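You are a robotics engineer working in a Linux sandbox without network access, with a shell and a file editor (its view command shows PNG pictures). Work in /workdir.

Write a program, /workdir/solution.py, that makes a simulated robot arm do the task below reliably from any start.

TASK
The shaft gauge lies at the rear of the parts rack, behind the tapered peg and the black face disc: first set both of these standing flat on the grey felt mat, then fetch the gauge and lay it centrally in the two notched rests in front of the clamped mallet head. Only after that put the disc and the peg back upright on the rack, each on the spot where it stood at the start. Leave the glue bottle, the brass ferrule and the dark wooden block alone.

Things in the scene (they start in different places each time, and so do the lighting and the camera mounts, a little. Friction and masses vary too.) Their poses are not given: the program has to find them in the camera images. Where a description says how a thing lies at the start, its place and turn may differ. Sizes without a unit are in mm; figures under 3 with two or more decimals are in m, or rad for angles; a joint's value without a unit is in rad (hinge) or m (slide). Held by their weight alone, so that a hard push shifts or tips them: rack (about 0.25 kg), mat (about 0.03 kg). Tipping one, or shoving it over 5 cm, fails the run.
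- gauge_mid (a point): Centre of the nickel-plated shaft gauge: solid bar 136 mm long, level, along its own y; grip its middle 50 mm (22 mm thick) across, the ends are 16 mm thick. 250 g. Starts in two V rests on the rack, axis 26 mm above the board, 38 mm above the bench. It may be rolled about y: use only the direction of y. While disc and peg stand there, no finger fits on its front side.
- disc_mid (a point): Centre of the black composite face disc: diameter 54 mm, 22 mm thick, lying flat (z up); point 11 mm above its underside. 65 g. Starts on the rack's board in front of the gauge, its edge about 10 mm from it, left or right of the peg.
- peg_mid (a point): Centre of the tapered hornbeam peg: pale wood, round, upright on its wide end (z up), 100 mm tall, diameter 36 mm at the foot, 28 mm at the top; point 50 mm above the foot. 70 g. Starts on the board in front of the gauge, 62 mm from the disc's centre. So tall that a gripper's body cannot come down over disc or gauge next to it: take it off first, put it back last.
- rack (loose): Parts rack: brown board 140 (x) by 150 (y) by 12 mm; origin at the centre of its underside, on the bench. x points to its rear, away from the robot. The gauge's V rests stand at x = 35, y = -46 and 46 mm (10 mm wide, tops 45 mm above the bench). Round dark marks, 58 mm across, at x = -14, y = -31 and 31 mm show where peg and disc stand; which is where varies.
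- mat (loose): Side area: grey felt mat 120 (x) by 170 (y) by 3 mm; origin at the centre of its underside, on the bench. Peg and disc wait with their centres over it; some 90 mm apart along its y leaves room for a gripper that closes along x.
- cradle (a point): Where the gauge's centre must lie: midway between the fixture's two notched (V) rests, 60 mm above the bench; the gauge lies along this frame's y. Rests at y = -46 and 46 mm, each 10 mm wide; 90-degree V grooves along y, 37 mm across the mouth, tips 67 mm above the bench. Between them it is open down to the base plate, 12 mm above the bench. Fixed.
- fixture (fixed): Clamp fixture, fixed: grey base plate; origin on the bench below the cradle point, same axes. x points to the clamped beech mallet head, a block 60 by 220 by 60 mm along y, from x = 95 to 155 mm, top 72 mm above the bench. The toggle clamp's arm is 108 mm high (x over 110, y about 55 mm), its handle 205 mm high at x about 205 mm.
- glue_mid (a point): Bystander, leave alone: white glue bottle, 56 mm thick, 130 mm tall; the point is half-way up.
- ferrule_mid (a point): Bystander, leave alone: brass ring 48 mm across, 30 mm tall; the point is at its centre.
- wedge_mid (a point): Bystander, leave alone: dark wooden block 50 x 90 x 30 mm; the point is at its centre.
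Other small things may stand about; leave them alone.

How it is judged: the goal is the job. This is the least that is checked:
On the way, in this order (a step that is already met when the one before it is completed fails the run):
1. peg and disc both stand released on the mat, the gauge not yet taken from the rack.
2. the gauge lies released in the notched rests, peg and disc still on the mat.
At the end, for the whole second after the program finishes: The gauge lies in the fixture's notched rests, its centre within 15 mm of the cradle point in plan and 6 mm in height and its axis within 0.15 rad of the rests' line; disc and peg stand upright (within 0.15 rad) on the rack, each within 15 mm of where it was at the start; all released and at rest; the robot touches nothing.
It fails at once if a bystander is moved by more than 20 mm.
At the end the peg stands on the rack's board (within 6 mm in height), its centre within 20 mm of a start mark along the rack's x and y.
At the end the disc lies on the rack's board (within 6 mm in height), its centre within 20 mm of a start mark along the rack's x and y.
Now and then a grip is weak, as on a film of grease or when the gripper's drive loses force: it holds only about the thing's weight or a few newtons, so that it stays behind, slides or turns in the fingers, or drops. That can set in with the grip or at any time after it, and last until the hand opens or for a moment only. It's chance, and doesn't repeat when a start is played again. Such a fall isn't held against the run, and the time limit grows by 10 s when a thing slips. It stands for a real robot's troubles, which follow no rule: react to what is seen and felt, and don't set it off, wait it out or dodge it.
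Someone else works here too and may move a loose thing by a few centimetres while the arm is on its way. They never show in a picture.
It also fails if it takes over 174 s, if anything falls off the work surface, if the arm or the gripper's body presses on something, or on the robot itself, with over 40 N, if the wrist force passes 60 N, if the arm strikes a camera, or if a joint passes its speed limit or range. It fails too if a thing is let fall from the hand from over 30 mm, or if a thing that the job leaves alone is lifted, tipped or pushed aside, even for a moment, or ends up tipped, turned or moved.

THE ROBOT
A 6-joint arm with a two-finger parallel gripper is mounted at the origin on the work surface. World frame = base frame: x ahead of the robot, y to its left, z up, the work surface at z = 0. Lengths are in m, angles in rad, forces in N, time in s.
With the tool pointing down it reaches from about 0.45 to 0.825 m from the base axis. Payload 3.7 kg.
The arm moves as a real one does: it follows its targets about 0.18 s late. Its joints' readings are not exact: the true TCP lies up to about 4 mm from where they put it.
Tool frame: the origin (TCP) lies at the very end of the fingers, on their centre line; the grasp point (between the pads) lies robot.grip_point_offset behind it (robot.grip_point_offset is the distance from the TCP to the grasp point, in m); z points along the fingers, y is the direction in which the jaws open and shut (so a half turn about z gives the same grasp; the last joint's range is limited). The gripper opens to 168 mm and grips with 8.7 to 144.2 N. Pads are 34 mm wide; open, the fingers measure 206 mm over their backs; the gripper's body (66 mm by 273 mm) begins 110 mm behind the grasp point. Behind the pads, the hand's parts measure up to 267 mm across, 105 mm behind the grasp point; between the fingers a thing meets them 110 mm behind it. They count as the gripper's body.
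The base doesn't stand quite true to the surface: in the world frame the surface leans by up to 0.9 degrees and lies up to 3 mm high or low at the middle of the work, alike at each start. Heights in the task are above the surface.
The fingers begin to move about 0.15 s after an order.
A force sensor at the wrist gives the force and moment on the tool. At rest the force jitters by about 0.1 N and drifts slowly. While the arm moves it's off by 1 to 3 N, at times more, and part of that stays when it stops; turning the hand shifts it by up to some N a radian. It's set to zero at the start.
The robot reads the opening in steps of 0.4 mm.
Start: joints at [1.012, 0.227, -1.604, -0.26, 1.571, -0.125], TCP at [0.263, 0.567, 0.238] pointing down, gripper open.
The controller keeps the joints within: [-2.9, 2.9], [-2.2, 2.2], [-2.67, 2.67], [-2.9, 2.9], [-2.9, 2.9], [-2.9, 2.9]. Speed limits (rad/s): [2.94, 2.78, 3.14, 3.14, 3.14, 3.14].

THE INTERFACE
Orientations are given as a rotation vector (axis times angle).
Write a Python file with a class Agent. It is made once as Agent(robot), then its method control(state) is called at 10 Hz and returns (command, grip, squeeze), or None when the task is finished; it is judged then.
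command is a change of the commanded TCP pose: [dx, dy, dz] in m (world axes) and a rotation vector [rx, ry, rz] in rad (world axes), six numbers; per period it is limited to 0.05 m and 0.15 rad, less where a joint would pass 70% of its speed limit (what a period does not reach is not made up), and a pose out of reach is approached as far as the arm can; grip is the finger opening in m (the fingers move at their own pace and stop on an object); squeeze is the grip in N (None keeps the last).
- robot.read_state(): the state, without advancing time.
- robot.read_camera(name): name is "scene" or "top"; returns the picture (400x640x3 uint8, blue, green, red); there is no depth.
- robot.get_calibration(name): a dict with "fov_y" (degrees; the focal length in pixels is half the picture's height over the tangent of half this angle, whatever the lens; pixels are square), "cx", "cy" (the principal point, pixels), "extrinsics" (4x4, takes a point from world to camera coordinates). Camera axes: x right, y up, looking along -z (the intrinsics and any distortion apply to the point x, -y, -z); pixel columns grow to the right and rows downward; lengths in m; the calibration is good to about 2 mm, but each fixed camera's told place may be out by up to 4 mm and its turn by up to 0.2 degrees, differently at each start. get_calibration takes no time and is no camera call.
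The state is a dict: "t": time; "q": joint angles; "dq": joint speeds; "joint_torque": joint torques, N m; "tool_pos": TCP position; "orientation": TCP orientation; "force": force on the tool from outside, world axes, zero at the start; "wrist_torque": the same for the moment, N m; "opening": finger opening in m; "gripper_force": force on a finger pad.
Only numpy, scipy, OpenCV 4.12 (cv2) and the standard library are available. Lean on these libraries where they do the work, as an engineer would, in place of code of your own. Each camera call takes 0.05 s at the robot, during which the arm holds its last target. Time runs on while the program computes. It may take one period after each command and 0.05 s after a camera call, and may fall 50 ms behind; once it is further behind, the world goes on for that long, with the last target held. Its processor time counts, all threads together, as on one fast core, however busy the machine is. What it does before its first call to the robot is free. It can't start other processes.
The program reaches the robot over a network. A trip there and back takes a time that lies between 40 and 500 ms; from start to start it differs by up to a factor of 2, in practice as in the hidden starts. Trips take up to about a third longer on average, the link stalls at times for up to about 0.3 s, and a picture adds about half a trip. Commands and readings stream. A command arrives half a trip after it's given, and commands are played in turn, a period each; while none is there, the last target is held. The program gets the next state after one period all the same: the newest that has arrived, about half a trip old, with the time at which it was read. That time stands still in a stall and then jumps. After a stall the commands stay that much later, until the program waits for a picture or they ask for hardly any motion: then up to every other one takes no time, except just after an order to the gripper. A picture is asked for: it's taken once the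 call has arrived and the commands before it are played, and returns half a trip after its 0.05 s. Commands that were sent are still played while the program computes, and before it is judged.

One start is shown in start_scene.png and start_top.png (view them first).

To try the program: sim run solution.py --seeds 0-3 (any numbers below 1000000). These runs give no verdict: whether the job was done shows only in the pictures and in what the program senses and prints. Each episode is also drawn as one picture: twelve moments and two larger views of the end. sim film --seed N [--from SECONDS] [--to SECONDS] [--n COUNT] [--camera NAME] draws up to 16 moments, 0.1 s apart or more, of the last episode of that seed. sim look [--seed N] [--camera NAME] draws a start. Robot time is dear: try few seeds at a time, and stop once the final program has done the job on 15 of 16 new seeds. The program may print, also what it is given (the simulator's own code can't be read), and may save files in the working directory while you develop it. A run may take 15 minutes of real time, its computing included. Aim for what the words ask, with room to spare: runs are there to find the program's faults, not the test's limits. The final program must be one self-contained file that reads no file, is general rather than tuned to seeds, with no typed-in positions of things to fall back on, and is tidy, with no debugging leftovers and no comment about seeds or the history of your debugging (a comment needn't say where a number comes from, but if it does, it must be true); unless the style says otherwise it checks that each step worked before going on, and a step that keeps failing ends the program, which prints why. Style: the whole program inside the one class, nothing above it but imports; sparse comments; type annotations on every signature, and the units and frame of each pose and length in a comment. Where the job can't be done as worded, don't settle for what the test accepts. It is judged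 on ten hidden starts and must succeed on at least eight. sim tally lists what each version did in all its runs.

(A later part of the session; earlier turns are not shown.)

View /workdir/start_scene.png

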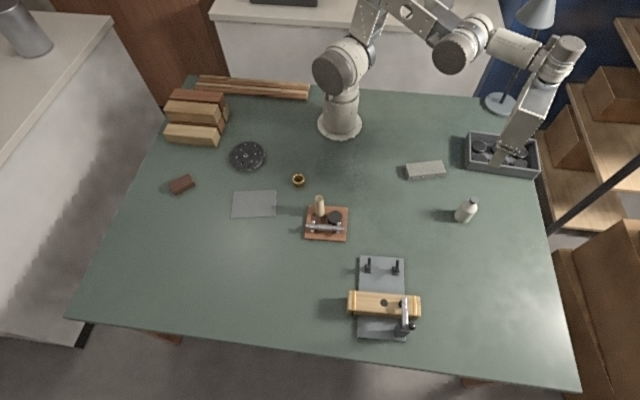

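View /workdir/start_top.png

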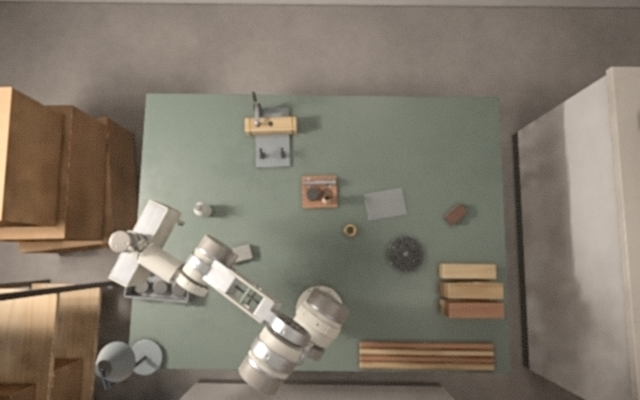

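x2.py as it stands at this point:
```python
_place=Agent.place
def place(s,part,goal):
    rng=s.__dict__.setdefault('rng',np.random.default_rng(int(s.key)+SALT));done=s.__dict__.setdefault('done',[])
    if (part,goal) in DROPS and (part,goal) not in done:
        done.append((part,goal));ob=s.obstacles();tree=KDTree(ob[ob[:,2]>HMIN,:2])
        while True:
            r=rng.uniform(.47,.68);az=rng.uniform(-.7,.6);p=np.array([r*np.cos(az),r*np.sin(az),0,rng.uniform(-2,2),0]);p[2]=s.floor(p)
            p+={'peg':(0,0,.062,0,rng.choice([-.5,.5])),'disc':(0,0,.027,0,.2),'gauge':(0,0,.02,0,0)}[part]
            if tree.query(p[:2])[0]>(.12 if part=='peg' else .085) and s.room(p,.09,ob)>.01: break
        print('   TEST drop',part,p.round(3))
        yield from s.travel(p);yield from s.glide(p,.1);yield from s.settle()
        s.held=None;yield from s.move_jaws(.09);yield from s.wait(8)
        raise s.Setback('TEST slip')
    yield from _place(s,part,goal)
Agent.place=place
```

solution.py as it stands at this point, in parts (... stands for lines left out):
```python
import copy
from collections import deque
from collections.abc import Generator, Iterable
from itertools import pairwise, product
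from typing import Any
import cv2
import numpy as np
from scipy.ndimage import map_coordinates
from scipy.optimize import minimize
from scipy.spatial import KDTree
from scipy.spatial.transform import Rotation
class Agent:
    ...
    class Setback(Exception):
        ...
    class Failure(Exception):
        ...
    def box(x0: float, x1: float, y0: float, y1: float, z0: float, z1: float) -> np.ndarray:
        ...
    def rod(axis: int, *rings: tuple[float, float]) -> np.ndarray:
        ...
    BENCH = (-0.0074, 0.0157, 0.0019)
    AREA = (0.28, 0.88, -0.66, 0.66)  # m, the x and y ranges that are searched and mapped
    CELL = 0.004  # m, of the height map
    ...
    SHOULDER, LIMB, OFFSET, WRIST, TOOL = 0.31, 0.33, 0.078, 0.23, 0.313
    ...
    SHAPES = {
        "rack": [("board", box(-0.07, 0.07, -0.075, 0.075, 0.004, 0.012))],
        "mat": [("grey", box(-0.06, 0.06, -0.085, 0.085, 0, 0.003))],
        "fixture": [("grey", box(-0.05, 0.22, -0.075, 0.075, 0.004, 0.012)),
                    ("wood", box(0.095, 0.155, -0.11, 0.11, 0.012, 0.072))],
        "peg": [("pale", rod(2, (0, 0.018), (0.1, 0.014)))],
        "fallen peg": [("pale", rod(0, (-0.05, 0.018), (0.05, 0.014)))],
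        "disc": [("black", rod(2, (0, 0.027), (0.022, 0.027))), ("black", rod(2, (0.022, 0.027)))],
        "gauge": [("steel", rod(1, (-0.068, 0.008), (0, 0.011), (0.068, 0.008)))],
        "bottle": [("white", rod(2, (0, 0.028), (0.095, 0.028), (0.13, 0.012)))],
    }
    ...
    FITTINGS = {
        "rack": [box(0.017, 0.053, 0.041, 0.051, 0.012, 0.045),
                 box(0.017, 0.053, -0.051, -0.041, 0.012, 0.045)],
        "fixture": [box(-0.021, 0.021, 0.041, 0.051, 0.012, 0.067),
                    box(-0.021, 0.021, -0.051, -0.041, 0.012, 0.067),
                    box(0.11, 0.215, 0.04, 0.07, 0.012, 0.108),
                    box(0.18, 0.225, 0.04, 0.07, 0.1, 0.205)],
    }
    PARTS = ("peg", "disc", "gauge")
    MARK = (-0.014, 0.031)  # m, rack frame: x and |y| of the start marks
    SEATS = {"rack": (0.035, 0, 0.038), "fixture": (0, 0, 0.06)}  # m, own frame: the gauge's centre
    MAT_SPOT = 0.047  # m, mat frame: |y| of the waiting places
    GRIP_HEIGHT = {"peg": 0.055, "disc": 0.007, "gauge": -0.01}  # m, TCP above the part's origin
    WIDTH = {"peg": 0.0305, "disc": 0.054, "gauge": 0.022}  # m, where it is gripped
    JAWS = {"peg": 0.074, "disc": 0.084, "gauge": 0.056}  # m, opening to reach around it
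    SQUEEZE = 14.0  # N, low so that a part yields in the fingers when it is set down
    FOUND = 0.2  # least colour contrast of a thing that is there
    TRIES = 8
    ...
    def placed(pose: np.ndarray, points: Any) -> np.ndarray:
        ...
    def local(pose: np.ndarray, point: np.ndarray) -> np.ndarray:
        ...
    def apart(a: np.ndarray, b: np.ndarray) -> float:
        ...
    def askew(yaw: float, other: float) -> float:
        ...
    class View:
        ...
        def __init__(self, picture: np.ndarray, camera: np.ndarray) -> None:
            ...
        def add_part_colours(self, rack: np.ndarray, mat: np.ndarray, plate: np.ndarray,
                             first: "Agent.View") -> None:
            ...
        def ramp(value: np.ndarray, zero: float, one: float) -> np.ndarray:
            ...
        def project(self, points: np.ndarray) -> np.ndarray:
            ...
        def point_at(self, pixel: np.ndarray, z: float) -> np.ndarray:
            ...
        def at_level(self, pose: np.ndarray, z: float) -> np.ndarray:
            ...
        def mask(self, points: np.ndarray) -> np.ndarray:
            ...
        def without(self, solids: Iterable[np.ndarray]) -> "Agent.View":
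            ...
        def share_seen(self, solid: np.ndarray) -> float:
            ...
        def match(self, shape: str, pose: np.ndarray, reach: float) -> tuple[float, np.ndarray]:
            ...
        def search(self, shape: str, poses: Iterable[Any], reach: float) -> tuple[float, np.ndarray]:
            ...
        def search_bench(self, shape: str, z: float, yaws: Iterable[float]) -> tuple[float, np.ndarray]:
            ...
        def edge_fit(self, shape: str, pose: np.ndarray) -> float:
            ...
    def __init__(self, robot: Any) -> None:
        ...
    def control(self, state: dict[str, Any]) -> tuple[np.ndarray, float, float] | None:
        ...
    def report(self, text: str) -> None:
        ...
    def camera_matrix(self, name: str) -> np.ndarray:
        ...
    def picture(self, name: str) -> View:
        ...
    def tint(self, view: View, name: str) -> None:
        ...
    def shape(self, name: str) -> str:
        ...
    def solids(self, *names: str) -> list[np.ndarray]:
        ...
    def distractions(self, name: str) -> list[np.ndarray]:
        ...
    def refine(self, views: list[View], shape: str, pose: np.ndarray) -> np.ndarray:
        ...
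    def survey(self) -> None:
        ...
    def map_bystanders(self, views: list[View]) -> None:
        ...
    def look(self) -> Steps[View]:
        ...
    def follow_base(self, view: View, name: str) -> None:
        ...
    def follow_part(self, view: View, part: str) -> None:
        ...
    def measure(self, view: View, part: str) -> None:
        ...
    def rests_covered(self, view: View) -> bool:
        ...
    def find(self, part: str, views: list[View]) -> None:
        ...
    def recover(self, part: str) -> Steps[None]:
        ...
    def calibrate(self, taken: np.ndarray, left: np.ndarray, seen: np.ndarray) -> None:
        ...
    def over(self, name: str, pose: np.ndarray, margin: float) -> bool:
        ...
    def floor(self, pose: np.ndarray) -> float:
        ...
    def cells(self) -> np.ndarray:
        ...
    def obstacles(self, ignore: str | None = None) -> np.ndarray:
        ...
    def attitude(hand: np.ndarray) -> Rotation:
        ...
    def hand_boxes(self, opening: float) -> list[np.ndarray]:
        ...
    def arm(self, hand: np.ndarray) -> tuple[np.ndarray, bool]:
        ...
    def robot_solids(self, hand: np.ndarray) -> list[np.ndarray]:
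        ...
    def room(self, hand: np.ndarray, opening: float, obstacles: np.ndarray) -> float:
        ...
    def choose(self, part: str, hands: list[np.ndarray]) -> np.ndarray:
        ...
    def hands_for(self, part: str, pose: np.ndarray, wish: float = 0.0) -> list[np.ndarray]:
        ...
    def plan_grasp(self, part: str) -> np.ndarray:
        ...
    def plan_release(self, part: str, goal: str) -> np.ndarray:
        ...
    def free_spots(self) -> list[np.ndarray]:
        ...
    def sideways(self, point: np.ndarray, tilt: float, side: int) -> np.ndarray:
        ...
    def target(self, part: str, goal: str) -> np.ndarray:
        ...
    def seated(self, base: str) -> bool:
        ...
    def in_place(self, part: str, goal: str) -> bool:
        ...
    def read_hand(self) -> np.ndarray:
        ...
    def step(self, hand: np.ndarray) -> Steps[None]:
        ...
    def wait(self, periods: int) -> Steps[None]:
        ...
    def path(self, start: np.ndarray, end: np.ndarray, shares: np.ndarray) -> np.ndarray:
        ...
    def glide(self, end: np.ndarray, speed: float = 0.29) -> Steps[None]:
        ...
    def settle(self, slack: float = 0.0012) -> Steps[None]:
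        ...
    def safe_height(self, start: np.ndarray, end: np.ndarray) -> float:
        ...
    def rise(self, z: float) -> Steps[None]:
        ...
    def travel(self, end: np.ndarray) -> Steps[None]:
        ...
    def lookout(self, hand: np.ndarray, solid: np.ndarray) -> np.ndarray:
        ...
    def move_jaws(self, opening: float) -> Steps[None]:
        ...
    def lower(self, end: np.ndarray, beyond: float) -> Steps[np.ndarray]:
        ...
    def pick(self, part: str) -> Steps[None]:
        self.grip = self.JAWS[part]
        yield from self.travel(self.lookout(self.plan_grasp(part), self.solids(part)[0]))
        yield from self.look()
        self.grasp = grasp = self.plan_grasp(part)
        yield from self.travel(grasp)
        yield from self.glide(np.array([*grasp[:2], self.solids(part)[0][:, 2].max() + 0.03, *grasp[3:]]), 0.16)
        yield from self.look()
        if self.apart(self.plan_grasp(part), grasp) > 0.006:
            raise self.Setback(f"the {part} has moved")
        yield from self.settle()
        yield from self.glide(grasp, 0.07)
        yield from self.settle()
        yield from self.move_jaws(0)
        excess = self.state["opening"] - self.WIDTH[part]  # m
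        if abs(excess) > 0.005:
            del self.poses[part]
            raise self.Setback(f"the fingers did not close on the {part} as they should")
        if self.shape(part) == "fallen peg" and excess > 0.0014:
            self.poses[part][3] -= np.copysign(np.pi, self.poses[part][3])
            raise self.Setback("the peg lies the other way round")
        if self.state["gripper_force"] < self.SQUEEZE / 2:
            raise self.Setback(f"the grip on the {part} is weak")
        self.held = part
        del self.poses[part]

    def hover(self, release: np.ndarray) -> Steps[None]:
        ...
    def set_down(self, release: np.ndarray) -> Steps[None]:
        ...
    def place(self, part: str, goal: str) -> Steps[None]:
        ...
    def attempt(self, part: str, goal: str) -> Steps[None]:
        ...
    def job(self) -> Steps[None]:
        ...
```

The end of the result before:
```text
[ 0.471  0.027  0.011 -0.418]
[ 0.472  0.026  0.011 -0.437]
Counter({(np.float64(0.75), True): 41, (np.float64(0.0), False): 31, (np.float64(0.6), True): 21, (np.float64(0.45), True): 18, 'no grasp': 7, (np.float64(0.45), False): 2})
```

```bash
cd /workdir; python3 - <<'E'
exec(open('ed.py').read())
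rep('if self.shape(part) == "fallen peg" and excess > 0.0014:','if grasp[4] and excess > 0.0014:')
save()
E
(sed 's/r=rng.uniform(.47,.68)/r=rng.uniform(.69,.72)/; s/rng.uniform(-2,2),0\])/az,0])/; s/rng.choice(\[-.5,.5\])/-.42/; s/and s.room(p,.09,ob)>.01//' x2.py; echo "SALT=2;HMIN=.004;DROPS=[('peg','rack')]") > x3.py; python3 mkdbg.py dbg.py x3.py; sim run dbg.py --seeds 15-16 | grep -v -E "miss|final"; cat solution.py
```

```text
seed 15: ran (135.82 s, 2.77 s of it while the program computed)
  peaks (forces smoothed over 0.04 s; joint_speed as a share of its limit): {'wrist_N': 17.69, 'joint_speed': 0.58}
  printed:
    key 40415
       {'fixture': [0.609, -0.313, 0.0, 0.076], 'rack': [0.56, 0.33, 0.0, -0.181], 'mat': [0.475, -0.008, 0.0, -0.074], 'bottle': [0.447, 0.557, 0.0, 0.0]} {'peg': [-14.1, -29.8], 'disc': [-10.2, 30.3]} [ 0.1199  0.7761 -7.4   ]
    0.0 s: taking the peg to the mat
       touch [-1.6  0.5  6.4] dz 0.2 width 30.3
    18.2 s: taking the disc to the mat
       touch [-0.7  0.3  3.1] dz 0.7 width 53.5
    33.5 s: taking the gauge to the fixture
       touch [1.7 0.2 3.4] dz 0.9 width 21.7
       axial -6
    49.5 s: taking the disc to the rack
       touch [-0.8 -0.5  5.3] dz 0.3 width 53.5
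    65.9 s: taking the peg to the rack
       TEST drop peg [ 0.715 -0.017  0.062 -0.024 -0.42 ]
    77.2 s: TEST slip
    78.1 s: looking for the peg
    83.1 s: found the fallen peg at [ 0.761 -0.016  0.015  0.003]
    83.1 s: taking the peg to the rack
       touch [0.8 1.  4.8] dz 9.7 width 31.8
    99.3 s: looking for the peg
    104.6 s: found the fallen peg at [ 0.445 -0.462  0.015  0.935]
    104.6 s: taking the peg to the rack
       touch [-0.6 -0.5  3.9] dz -2.9 width 30.3
    134.1 s: done
    cpu 6.4
seed 16: ran (132.52 s, 3.13 s of it while the program computed)
  peaks (forces smoothed over 0.04 s; joint_speed as a share of its limit): {'wrist_N': 19.24, 'joint_speed': 0.55}; upsets: ['mat was moved 20 mm at 11.3 s']
  printed:
    key 55973
       {'fixture': [0.612, 0.379, 0.0, 0.041], 'rack': [0.496, -0.036, 0.0, -0.061], 'mat': [0.587, -0.335, 0.0, 0.174], 'bottle': [0.473, 0.518, 0.0, 0.0]} {'peg': [-27.0, 44.0], 'disc': [-10.0, -30.7]} [-0.9214 -4.1755 -7.4   ]
    0.0 s: taking the peg to the mat
       12.5 moved mat [19.6 -3.8  0.  -3.4] hand [ 0.57 -0.41  0.15 -1.63  0.  ]
       touch [-0.6  0.3  3.7] dz -0.1 width 30.3
    19.4 s: taking the disc to the mat
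       touch [-0.4 -0.   3.2] dz 0.1 width 53.5
    35.2 s: taking the gauge to the fixture
       touch [2.4 0.  3.1] dz 0.8 width 21.7
       axial 6
    50.6 s: taking the disc to the rack
       touch [-0.9  0.5  5.1] dz 0.6 width 53.5
    67.2 s: taking the peg to the rack
       TEST drop peg [ 0.696  0.017  0.062  0.024 -0.42 ]
    78.9 s: TEST slip
    79.7 s: looking for the peg
    84.2 s: found the fallen peg at [0.741 0.018 0.015 0.057]
    84.2 s: taking the peg to the rack
       touch [-1.4 -1.2  7.6] dz 0.5 width 31.8
    101.4 s: looking for the peg
    106.5 s: found the fallen peg at [0.406 0.339 0.015 2.068]
    106.5 s: taking the peg to the rack
       touch [-0.9  1.   6.6] dz 6.3 width 31.8
    123.5 s: looking for the peg
    128.8 s: found the fallen peg at [ 0.342 -0.352  0.015  3.767]
    128.8 s: taking the peg to the rack
    128.8 s: no room for the hand around the peg
    130.4 s: taking the peg to the rack
    130.4 s: no room for the hand around the peg
    131.2 s: stopped: cannot get the peg onto the rack
    cpu 7.1
seed 15 drawn, picture: /workdir/pics/film_43_15.png
seed 16 drawn, picture: /workdir/pics/film_43_16.png
2 run
import copy
from collections import deque
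from collections.abc import Generator, Iterable
from itertools import pairwise, product
from typing import Any

import cv2
import numpy as np
from scipy.ndimage import map_coordinates
from scipy.optimize import minimize
from scipy.spatial import KDTree
from scipy.spatial.transform import Rotation


class Agent:
    """Clears the rack, lays the shaft gauge in the fixture and puts disc and peg back.

    Lengths are in m, angles in rad, forces in N. Unless marked otherwise, positions are in the
    bench frame: the world frame leaned so that the bench top is z = 0.
    A thing's pose is (x, y, z, yaw), its origin on its underside (a lying rod's: on its axis).
    A hand pose is (x, y, z, yaw, tilt) of the TCP; at yaw 0 the jaws close along y, and a
    positive tilt swings the finger tips about the jaws' axis towards the hand's x.
    """

    type Steps[Result] = Generator[np.ndarray, None, Result]

    class Setback(Exception):
        """A step went wrong in a way that another try may mend."""

    class Failure(Exception):
        """The job cannot go on."""

    @staticmethod
    def box(x0: float, x1: float, y0: float, y1: float, z0: float, z1: float) -> np.ndarray:
        return np.array(list(product((x0, x1), (y0, y1), (z0, z1))))

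    @staticmethod
    def rod(axis: int, *rings: tuple[float, float]) -> np.ndarray:
        """Vertices of a round solid from (place along the axis, radius) pairs, in m."""
        turn = np.linspace(0, 2 * np.pi, 16, endpoint=False)
        points = [(at, r * np.cos(t), r * np.sin(t)) for at, r in rings for t in turn]
        return np.roll(points, axis, axis=1)

    # The bench top in the world frame, measured by touch: z at the base (m), dz/dx, dz/dy.
    BENCH = (-0.0074, 0.0157, 0.0019)
    AREA = (0.28, 0.88, -0.66, 0.66)  # m, the x and y ranges that are searched and mapped
    CELL = 0.004  # m, of the height map
    # The arm, m: shoulder height, upper arm and forearm (each), side offset, wrist link, tool.
    SHOULDER, LIMB, OFFSET, WRIST, TOOL = 0.31, 0.33, 0.078, 0.23, 0.313

    # Convex solids that are looked for, as (colour, vertices in m in the thing's own frame).
    SHAPES = {
        "rack": [("board", box(-0.07, 0.07, -0.075, 0.075, 0.004, 0.012))],
        "mat": [("grey", box(-0.06, 0.06, -0.085, 0.085, 0, 0.003))],
        "fixture": [("grey", box(-0.05, 0.22, -0.075, 0.075, 0.004, 0.012)),
                    ("wood", box(0.095, 0.155, -0.11, 0.11, 0.012, 0.072))],
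        "peg": [("pale", rod(2, (0, 0.018), (0.1, 0.014)))],
        "fallen peg": [("pale", rod(0, (-0.05, 0.018), (0.05, 0.014)))],
        "disc": [("black", rod(2, (0, 0.027), (0.022, 0.027))), ("black", rod(2, (0.022, 0.027)))],
        "gauge": [("steel", rod(1, (-0.068, 0.008), (0, 0.011), (0.068, 0.008)))],
        "bottle": [("white", rod(2, (0, 0.028), (0.095, 0.028), (0.13, 0.012)))],
    }
    # Further solids that are in the way (m, own frame): V rests, clamp arm, clamp handle.
    FITTINGS = {
        "rack": [box(0.017, 0.053, 0.041, 0.051, 0.012, 0.045),
                 box(0.017, 0.053, -0.051, -0.041, 0.012, 0.045)],
        "fixture": [box(-0.021, 0.021, 0.041, 0.051, 0.012, 0.067),
                    box(-0.021, 0.021, -0.051, -0.041, 0.012, 0.067),
                    box(0.11, 0.215, 0.04, 0.07, 0.012, 0.108),
                    box(0.18, 0.225, 0.04, 0.07, 0.1, 0.205)],
    }
    PARTS = ("peg", "disc", "gauge")
    MARK = (-0.014, 0.031)  # m, rack frame: x and |y| of the start marks
    SEATS = {"rack": (0.035, 0, 0.038), "fixture": (0, 0, 0.06)}  # m, own frame: the gauge's centre
    MAT_SPOT = 0.047  # m, mat frame: |y| of the waiting places
    GRIP_HEIGHT = {"peg": 0.055, "disc": 0.007, "gauge": -0.01}  # m, TCP above the part's origin
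    WIDTH = {"peg": 0.0305, "disc": 0.054, "gauge": 0.022}  # m, where it is gripped
    JAWS = {"peg": 0.074, "disc": 0.084, "gauge": 0.056}  # m, opening to reach around it
    SQUEEZE = 14.0  # N, low so that a part yields in the fingers when it is set down
    FOUND = 0.2  # least colour contrast of a thing that is there
    TRIES = 8

    @staticmethod
    def placed(pose: np.ndarray, points: Any) -> np.ndarray:
        """Points (m) from the frame of `pose` to the bench frame."""
        c, s = np.cos(pose[3]), np.sin(pose[3])
        return np.asarray(points) @ np.array([[c, s, 0], [-s, c, 0], [0, 0, 1]]) + pose[:3]

    @staticmethod
    def local(pose: np.ndarray, point: np.ndarray) -> np.ndarray:
        """A point (m) from the bench frame to the frame of `pose`."""
        return Rotation.from_euler("z", -pose[3]).apply(point[:3] - pose[:3])

    @staticmethod
    def apart(a: np.ndarray, b: np.ndarray) -> float:
        """Distance in plan, m."""
        return float(np.linalg.norm(a[:2] - b[:2]))

    @staticmethod
    def askew(yaw: float, other: float) -> float:
        """The angle between two undirected lines."""
        return abs((yaw - other + np.pi / 2) % np.pi - np.pi / 2)

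    class View:
        """One picture, as maps of how well each pixel fits each colour."""

        def __init__(self, picture: np.ndarray, camera: np.ndarray) -> None:
            self.camera = camera  # 3 x 4, bench frame (m) to homogeneous pixels
            self.seen = np.ones(picture.shape[:2], np.float32)
            bgr = picture + np.float32(4)
            bgr /= np.median(bgr[self.mask(Agent.box(*Agent.AREA, 0, 0)) > 0][::7], axis=0)
            grey = cv2.cvtColor(bgr, cv2.COLOR_BGR2GRAY)
            # Tints relative to the bench's own change little in shadow or in coloured light.
            soft = cv2.GaussianBlur(grey, (0, 0), 1.3)
            red, blue = (cv2.GaussianBlur(bgr[..., i] - bgr[..., 1], (0, 0), 0.7) / soft for i in (2, 0))
            self.light, self.red, self.blue, ramp = np.log(grey), red, blue, self.ramp
            self.colours = {
                "grey": ramp(blue, 0.01, 0.11),
                "wood": ramp(blue, 0.0, -0.12),
                "board": ramp(red, 0.02, 0.4) * ramp(blue, 0.08, 0.02),
                "white": ramp(red, 0.01, 0.08) * ramp(blue, -0.05, 0.0) * ramp(self.light, -0.3, 0.2),
            }

        def add_part_colours(self, rack: np.ndarray, mat: np.ndarray, plate: np.ndarray,
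                             first: "Agent.View") -> None:
            """What sets a part off depends on what it lies on: given as vertices (m)."""
            light, red, blue, ramp = self.light, self.red, self.blue, self.ramp
            on_rack, on_mat, on_plate = (cv2.dilate(self.mask(solid), np.ones((size, size))) > 0
                                         for solid, size in ((rack, 3), (mat, 5), (plate, 5)))
            board_red = max(np.percentile(red[on_rack], 80), 0.22)
            unbrown = ramp(red - blue, 1.4 * board_red, 0.6 * board_red)
            ungreen = ramp(red + blue, 0.02, 0.1)
            pale = ramp(red, 0.01, 0.12) * ramp(blue, 0.09, -0.07) * ramp(light, -0.9, -0.4)
            pale[on_rack] *= (ramp(red, board_red, 0.62 * board_red) * ramp(blue, 0.0, -0.06))[on_rack]
            dark = ramp(cv2.morphologyEx(light, cv2.MORPH_BLACKHAT, np.ones((25, 25))), 0.05, 0.7)
            mat_blue = max(np.percentile(blue[on_mat], 75), 0.07)
            dark[on_mat] *= 0.4 + 0.8 * ramp(blue[on_mat], mat_blue, 0.5 * mat_blue)  # shadows stay blue
            streak, news = (np.abs(level - cv2.blur(level, (15, 15))) for level in (light, light - first.light))
            self.colours |= {
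                "pale": cv2.morphologyEx(pale, cv2.MORPH_OPEN, np.ones((3, 3))),
                "black": ungreen * np.where(on_rack, unbrown, dark * ramp(blue, -0.08, -0.02)),
                "steel": np.select([on_plate, on_mat], [ramp(news, 0.03, 0.2), ramp(streak, 0.03, 0.2)],
                                   ungreen * ramp(blue, -0.05, 0.03)),
                "new": np.clip(news, 0, 1),
            }

        @staticmethod
        def ramp(value: np.ndarray, zero: float, one: float) -> np.ndarray:
            return np.clip((value - zero) / (one - zero), 0, 1)

        def project(self, points: np.ndarray) -> np.ndarray:
            pixels = points @ self.camera[:, :3].T + self.camera[:, 3]
            return (pixels[..., :2] / pixels[..., 2:]).astype(np.float32)

        def point_at(self, pixel: np.ndarray, z: float) -> np.ndarray:
            """Where a pixel's ray meets the level z (m)."""
            plane = self.camera @ np.array([[1, 0, 0], [0, 1, 0], [0, 0, z], [0, 0, 1]])
            x, y, w = np.linalg.solve(plane, np.append(pixel, 1))
            return np.array([x / w, y / w, z])

        def at_level(self, pose: np.ndarray, z: float) -> np.ndarray:
            """The pose at level z (m) that looks the same from this camera."""
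            return np.append(self.point_at(self.project(pose[:3]), z), pose[3])

        def mask(self, points: np.ndarray) -> np.ndarray:
            hull = np.rint(cv2.convexHull(self.project(points))).astype(np.int32)
            return cv2.fillConvexPoly(np.zeros(self.seen.shape, np.uint8), hull, 1)

        def without(self, solids: Iterable[np.ndarray]) -> "Agent.View":
            """This view with what the solids (vertices, m) cover left out."""
            hidden = np.zeros(self.seen.shape, np.uint8)
            for solid in solids:
                hidden |= self.mask(solid)
            view = copy.copy(self)
            view.seen = self.seen * (1 - cv2.dilate(hidden, np.ones((3, 3))))
            return view

        def share_seen(self, solid: np.ndarray) -> float:
            return cv2.mean(self.seen, self.mask(solid))[0]

        def match(self, shape: str, pose: np.ndarray, reach: float) -> tuple[float, np.ndarray]:
            """Slides the silhouette up to `reach` (m); gives the best contrast and its pose."""
            solids = [Agent.placed(pose, vertices) for _, vertices in Agent.SHAPES[shape]]
            middle = np.vstack(solids).mean(axis=0)
            centre = self.project(middle)
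            half, slide = (np.ceil(np.abs(self.project(points) - centre).max(axis=0)).astype(int)
                           for points in (np.vstack(solids), middle + reach * Agent.box(-1, 1, -1, 1, 0, 0)))
            half += 4
            window = (2 * (half + slide) + 1).tolist(), centre.tolist()
            seen = cv2.getRectSubPix(self.seen, *window)
            contrast = 0
            for (colour, _), solid in zip(Agent.SHAPES[shape], solids):
                hull = np.rint(16 * (cv2.convexHull(self.project(solid)) - centre + half)).astype(np.int32)
                inside = cv2.fillConvexPoly(np.zeros(2 * half[::-1] + 1, np.float32), hull, 1, shift=4)
                ring = cv2.dilate(inside, np.ones((7, 7))) - inside
                fit = cv2.getRectSubPix(self.colours[colour], *window) * seen
                for sign, part in ((1, inside), (-1, ring)):
                    area = np.maximum(cv2.matchTemplate(seen, part, cv2.TM_CCORR), 0.5 * part.sum())
                    contrast += sign * cv2.matchTemplate(fit, part, cv2.TM_CCORR) / area / len(solids)
            _, best, _, pixel = cv2.minMaxLoc(contrast)
            shift = self.point_at(centre + pixel - slide, middle[2]) - middle
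            return best, pose + np.append(shift, 0)

        def search(self, shape: str, poses: Iterable[Any], reach: float) -> tuple[float, np.ndarray]:
            return max((self.match(shape, np.array(pose), reach) for pose in poses), key=lambda m: m[0])

        def search_bench(self, shape: str, z: float, yaws: Iterable[float]) -> tuple[float, np.ndarray]:
            x0, x1, y0, y1 = Agent.AREA
            tiles = product(np.arange(x0 + 0.1, x1, 0.2), np.arange(y0 + 0.11, y1, 0.22), [z], yaws)
            _, pose = self.search(shape, tiles, 0.11)
            return self.match(shape, pose, 0.02)

        def edge_fit(self, shape: str, pose: np.ndarray) -> float:
< truncated lines 278-659 >
...(0, 0, 0.006) for spot in self.free_spots()]
        return self.choose(part, [self.sideways(spot, tilt, side) for spot in spots for side in (1, -1)])

    def free_spots(self) -> list[np.ndarray]:
        """Points (m) on the bare bench well within reach, the most open first."""
        tree = KDTree(self.obstacles()[:, :2])
        spots = [np.array([r * np.cos(turn), r * np.sin(turn), 0])
                 for r, turn in product(np.linspace(0.48, 0.68, 5), np.linspace(-0.8, 0.8, 17))]
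        gaps, _ = tree.query(np.array(spots)[:, :2])
        return [spots[i] for i in np.argsort(-gaps)[:12] if gaps[i] > 0.06]

    def sideways(self, point: np.ndarray, tilt: float, side: int) -> np.ndarray:
        """The hand pose at a point (m) that tilts across the arm's plane, where tilt is freest."""
        lateral = self.OFFSET + side * self.TOOL * np.sin(tilt)
        heading = np.arctan2(point[1], point[0]) - np.arcsin(np.clip(lateral / np.hypot(*point[:2]), -1, 1))
        return np.array([*point, heading + side * np.pi / 2, tilt])

    def target(self, part: str, goal: str) -> np.ndarray:
        """The pose a part is to take."""
        base = self.poses[goal]
        if goal != "mat":
            return np.append(self.placed(base, self.SEATS[goal] if part == "gauge" else self.homes[part]), base[3])
        ends = [np.append(self.placed(base, (0, y, 0.003)), 0) for y in (self.MAT_SPOT, -self.MAT_SPOT)]
        other = self.poses.get("peg" if part == "disc" else "disc")
        if other is not None and self.over("mat", other, -0.02):
            return max(ends, key=lambda end: self.apart(end, other))
        # The disc is gripped low, so it gets the roomier end.
        obstacles = self.obstacles(part)
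        ends.sort(key=lambda end: sum(self.room(hand, self.JAWS["disc"], obstacles) > 0.014
                                      for hand in self.hands_for("disc", end)[::3]))
        return ends[part == "disc"]

    def seated(self, base: str) -> bool:
        """Whether the gauge lies in the V rests of the named thing, centrally or not."""
        if "gauge" not in self.poses:
            return False
        pose, seat = self.poses["gauge"], self.target("gauge", base)
        return bool(np.all(np.abs(self.local(seat, pose)) < (0.007, 0.032, 0.012))
                    and self.askew(pose[3], seat[3]) < 0.1)

    def in_place(self, part: str, goal: str) -> bool:
        if part not in self.poses or self.shape(part) == "fallen peg":
            return False
        pose = self.poses[part]
        if goal == "mat":
            return self.over("mat", pose, 0.015) and pose[2] < 0.01
        return bool(np.linalg.norm((pose - self.target(part, goal))[:3]) < 0.009
                    and (part != "gauge" or self.seated(goal)))

    # Moving

    def read_hand(self) -> np.ndarray:
        position = self.lean.inv().apply(self.state["tool_pos"] - self.origin)
        yaw, pitch, _ = (self.lean.inv() * Rotation.from_rotvec(self.state["orientation"])).as_euler("ZYX")
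        return np.array([*position, yaw, -pitch])

    def step(self, hand: np.ndarray) -> Steps[None]:
        """Commands a hand pose for one period."""
        turn = (self.attitude(hand) * self.attitude(self.hand).inv()).as_rotvec()
        command = self.lean.apply([hand[:3] - self.hand[:3], turn]).ravel()
        self.hand = hand.copy()
        yield command
        if self.held and self.state["opening"] < self.WIDTH[self.held] - 0.009:
            part, self.held = self.held, None
            raise self.Setback(f"the {part} slipped from the fingers")

    def wait(self, periods: int) -> Steps[None]:
        for _ in range(periods):
            yield from self.step(self.hand)

    def path(self, start: np.ndarray, end: np.ndarray, shares: np.ndarray) -> np.ndarray:
        """Hand poses between two others, on an arc about the robot's base."""
        a, b = (np.array([np.hypot(*p[:2]), np.arctan2(p[1], p[0]), *p[2:]]) for p in (start, end))
        poses = a + np.outer(shares, b - a)
        poses[:, :2] = poses[:, :1] * np.c_[np.cos(poses[:, 1]), np.sin(poses[:, 1])]
        return poses

    def glide(self, end: np.ndarray, speed: float = 0.29) -> Steps[None]:
        """Moves smoothly at a mean speed (m/s); backs off if the hand bumps into something."""
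        start = self.hand
        route = self.path(start, end, np.linspace(0, 1, 11))
        distance = 10 * np.linalg.norm(np.diff(route[:, :3], axis=0), axis=1).max()
        yaw, tilt = np.abs(end[3:] - start[3:])
        seconds = max(distance / speed, 2.3 * np.sqrt(distance), yaw / 0.8, tilt / 0.45)
        shares = np.linspace(0, 1, int(np.ceil(seconds * 10 - 0.01)) + 1)[1:]
        before = np.linalg.norm(self.state["force"])
        for hand in self.path(start, end, shares**2 * (3 - 2 * shares)):
            yield from self.step(hand)
            if end[2] <= start[2] and np.linalg.norm(self.state["force"]) > before + 14:
                yield from self.step(self.read_hand() + (0, 0, 0.005, 0, 0))
                raise self.Setback("the hand bumped into something")

    def settle(self, slack: float = 0.0012) -> Steps[None]:
        """Waits for the arm to come within `slack` (m), making up for motion the controller cut."""
        goal = self.hand
        for _ in range(3):
            since = self.state["t"]
            while self.state["t"] < since + 1.5 or np.abs(self.state["dq"]).max() > 0.02:
                if np.all(np.abs(self.read_hand() - goal) < slack * np.array([1, 1, 1, 12, 12])):
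                    return
                yield from self.wait(1)
            self.hand = self.read_hand()
            yield from self.glide(goal, 0.05)
        raise self.Setback("the arm does not reach its pose")

    def safe_height(self, start: np.ndarray, end: np.ndarray) -> float:
        """The TCP height (m) at which the hand and its load clear all between two hand poses."""
        obstacles = self.obstacles()
        gap, _ = KDTree(self.path(start, end, np.linspace(0, 1, 40))[:, :2]).query(obstacles[:, :2])
        below = obstacles[gap < 0.1, 2].max(initial=0.05)
        hang = {None: 0, "peg": 0.07, "disc": 0.02, "gauge": 0.03}[self.held]
        return max(below + hang, obstacles[gap < 0.19, 2].max(initial=0.13) - 0.116) + 0.025

    def rise(self, z: float) -> Steps[None]:
        if z > self.hand[2]:
            yield from self.glide(np.array([*self.hand[:2], z, *self.hand[3:]]), 0.16)

    def travel(self, end: np.ndarray) -> Steps[None]:
        """Goes over everything to the hand pose `end`, or to a safe height above it."""
        z = self.safe_height(self.hand, end)
        yield from self.rise(z)
        upright = (1, 1, 1, 1, 0)
        end = np.array([*end[:2], max(z, end[2]), *end[3:]])
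        if self.apart(self.hand, end) > 0.03 or abs(self.hand[3] - end[3]) > 0.2:
            yield from self.glide(self.hand * upright)
            yield from self.glide(end * upright)
        yield from self.glide(end)
        yield from self.settle(0.004)

    def lookout(self, hand: np.ndarray, solid: np.ndarray) -> np.ndarray:
        """An upright hand pose near `hand` that leaves a solid in the scene camera's sight."""
        view = copy.copy(self.first["scene"])
        view.seen = np.ones_like(view.seen)
        away = view.point_at(view.project(hand[:3]), hand[2] - 0.1)[:2] - hand[:2]
        options = []
        for back, lift in ((0, 0), (0.04, 0), (0.08, 0), (0.12, 0), (0.1, 0.06), (0.14, 0.1)):  # m
            option = np.array([*(hand[:2] + back * away / np.linalg.norm(away)), 0, hand[3], 0])
            option[:2] *= max(1, 0.38 / np.hypot(*option[:2]))
            option[2] = max(self.safe_height(option, hand), 0.13) + lift
            options.append((view.without(self.robot_solids(option)).share_seen(solid), option))
            if options[-1][0] > 0.97:
                break
        return max(options, key=lambda o: o[0])[1]

    def move_jaws(self, opening: float) -> Steps[None]:
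        """Moves the fingers gently to an opening (m) and waits until they stand still."""
        for self.grip in np.linspace(self.state["opening"], opening, 7)[1:]:
            yield from self.wait(1)
        readings: deque[tuple[float, float]] = deque(maxlen=3)
        for _ in range(25):
            yield from self.wait(1)
            state = self.state
            if not readings or state["t"] > readings[-1][0]:
                readings.append((state["t"], state["opening"]))
            still = len(readings) == 3 and np.ptp([width for _, width in readings]) < 0.0005
            if abs(state["opening"] - opening) < 0.003 or (still and not opening and state["gripper_force"] > 2):
                return

    def lower(self, end: np.ndarray, beyond: float) -> Steps[np.ndarray]:
        """Lowers the load until it is felt to touch, at most `beyond` (m) below the hand pose `end`.

        Gives the force of the touch (N, world frame), zero if there was none.
        """
        free = self.state["force"]
        recent = deque([free] * 8, maxlen=8)
        waited = 0
        while waited < 8:
            high = self.hand[2] - end[2]
            drop = min(high + beyond, np.clip(0.17 * (high - 0.002), 0.0004, 0.003))
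            waited += drop < 1e-6
            yield from self.step(self.hand - (0, 0, drop, 0, 0))
            push = self.state["force"] - np.median(recent, axis=0)
            recent.append(self.state["force"])
            # Higher up, only a firm touch counts: a light one pushes a shifted load back in place.
            if (push[2] > 3 and high < 0.009) or self.state["force"][2] - free[2] > 15:
                yield from self.step(np.array([*self.hand[:2], self.read_hand()[2], *self.hand[3:]]))
                return push
        return np.zeros(3)

    # The job

    def pick(self, part: str) -> Steps[None]:
        self.grip = self.JAWS[part]
        yield from self.travel(self.lookout(self.plan_grasp(part), self.solids(part)[0]))
        yield from self.look()
        self.grasp = grasp = self.plan_grasp(part)
        yield from self.travel(grasp)
        yield from self.glide(np.array([*grasp[:2], self.solids(part)[0][:, 2].max() + 0.03, *grasp[3:]]), 0.16)
        yield from self.look()
        if self.apart(self.plan_grasp(part), grasp) > 0.006:
            raise self.Setback(f"the {part} has moved")
        yield from self.settle()
        yield from self.glide(grasp, 0.07)
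        yield from self.settle()
        yield from self.move_jaws(0)
        excess = self.state["opening"] - self.WIDTH[part]  # m
        if abs(excess) > 0.005:
            del self.poses[part]
            raise self.Setback(f"the fingers did not close on the {part} as they should")
        if grasp[4] and excess > 0.0014:
            self.poses[part][3] -= np.copysign(np.pi, self.poses[part][3])
            raise self.Setback("the peg lies the other way round")
        if self.state["gripper_force"] < self.SQUEEZE / 2:
            raise self.Setback(f"the grip on the {part} is weak")
        self.held = part
        del self.poses[part]

    def hover(self, release: np.ndarray) -> Steps[None]:
        """Brings the load close above the hand pose `release`."""
        # The peg tapers, so the opening tells how far (m) it has slid down in the fingers.
        sag = max((self.WIDTH["peg"] - self.state["opening"]) / 0.08, 0) if self.held == "peg" else 0
        yield from self.travel(release)
        yield from self.glide(release + (0, 0, 0.035 + sag, 0, 0), 0.12)

    def set_down(self, release: np.ndarray) -> Steps[None]:
        part = self.held
        yield from self.settle()
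        push = yield from self.lower(release, 0.008 if release[4] else 0.002)
        jaws = np.array([-np.sin(release[3]), np.cos(release[3]), 0])
        high = self.hand[2] - release[2]
        if part == "gauge" and 0.002 < high < 0.012 and abs(push @ jaws) > 0.4 * push[2]:
            # It has met a flank of the V, as far from the middle as it is too high.
            shift = np.sign(push @ jaws) * high * jaws + (0, 0, 0.001)
            yield from self.glide(self.hand + (*shift, 0, 0), 0.02)
            yield from self.settle()
            yield from self.lower(release, 0.002)
        self.held = None
        yield from self.move_jaws(self.JAWS[part])

    def place(self, part: str, goal: str) -> Steps[None]:
        release = self.plan_release(part, goal)
        watch = goal != "fixture" and self.shape(part) != "fallen peg"
        if watch:
            spot = self.placed(self.target(part, goal), self.box(-0.04, 0.04, -0.04, 0.04, 0, 0))
            yield from self.travel(self.lookout(release, spot))
            yield from self.look()
            release = self.plan_release(part, goal)
        yield from self.hover(release)
        if watch:
            yield from self.look()
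            if self.apart(moved := self.plan_release(part, goal), release) > 0.003:
                yield from self.hover(release := moved)
        yield from self.set_down(release)
        if self.shape(part) == "fallen peg":
            if not release[4]:
                return
            self.fallen = False
        self.poses[part] = (self.target(part, goal) if part == "gauge"
                            else np.array([*release[:2], self.floor(release), 0]))
        yield from self.travel(self.lookout(release, self.solids(part)[0]))
        view = yield from self.look()
        if part in self.poses:
            self.measure(view, part)
        if watch and part in self.poses:
            self.calibrate(self.grasp, release, self.poses[part])

    def attempt(self, part: str, goal: str) -> Steps[None]:
        if self.held:
            self.report(f"putting the {self.held} back")
            yield from self.hover(self.grasp)
            yield from self.set_down(self.grasp)
        elif part not in self.poses:
            self.report(f"looking for the {part}")
            yield from self.recover(part)
        else:
            self.report(f"taking the {part} to the {goal}")
            yield from self.pick(part)
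            yield from self.place(part, goal)

    def job(self) -> Steps[None]:
        self.survey()
        stages = ((("peg", "mat"), ("disc", "mat"), ("gauge", "fixture")),
                  (("gauge", "fixture"), ("disc", "rack"), ("peg", "rack")))
        for stage in stages:
            tries = dict.fromkeys(stage, 0)
            while todo := [task for task in stage if not self.in_place(*task)]:
                part, goal = todo[0]
                tries[part, goal] += 1
                if tries[part, goal] > self.TRIES:
                    raise self.Failure(f"cannot get the {part} onto the {goal}")
                try:
                    yield from self.attempt(part, goal)
                except self.Setback as setback:
                    self.report(str(setback))
                    if not self.held:
                        yield from self.move_jaws(self.JAWS[part])
```

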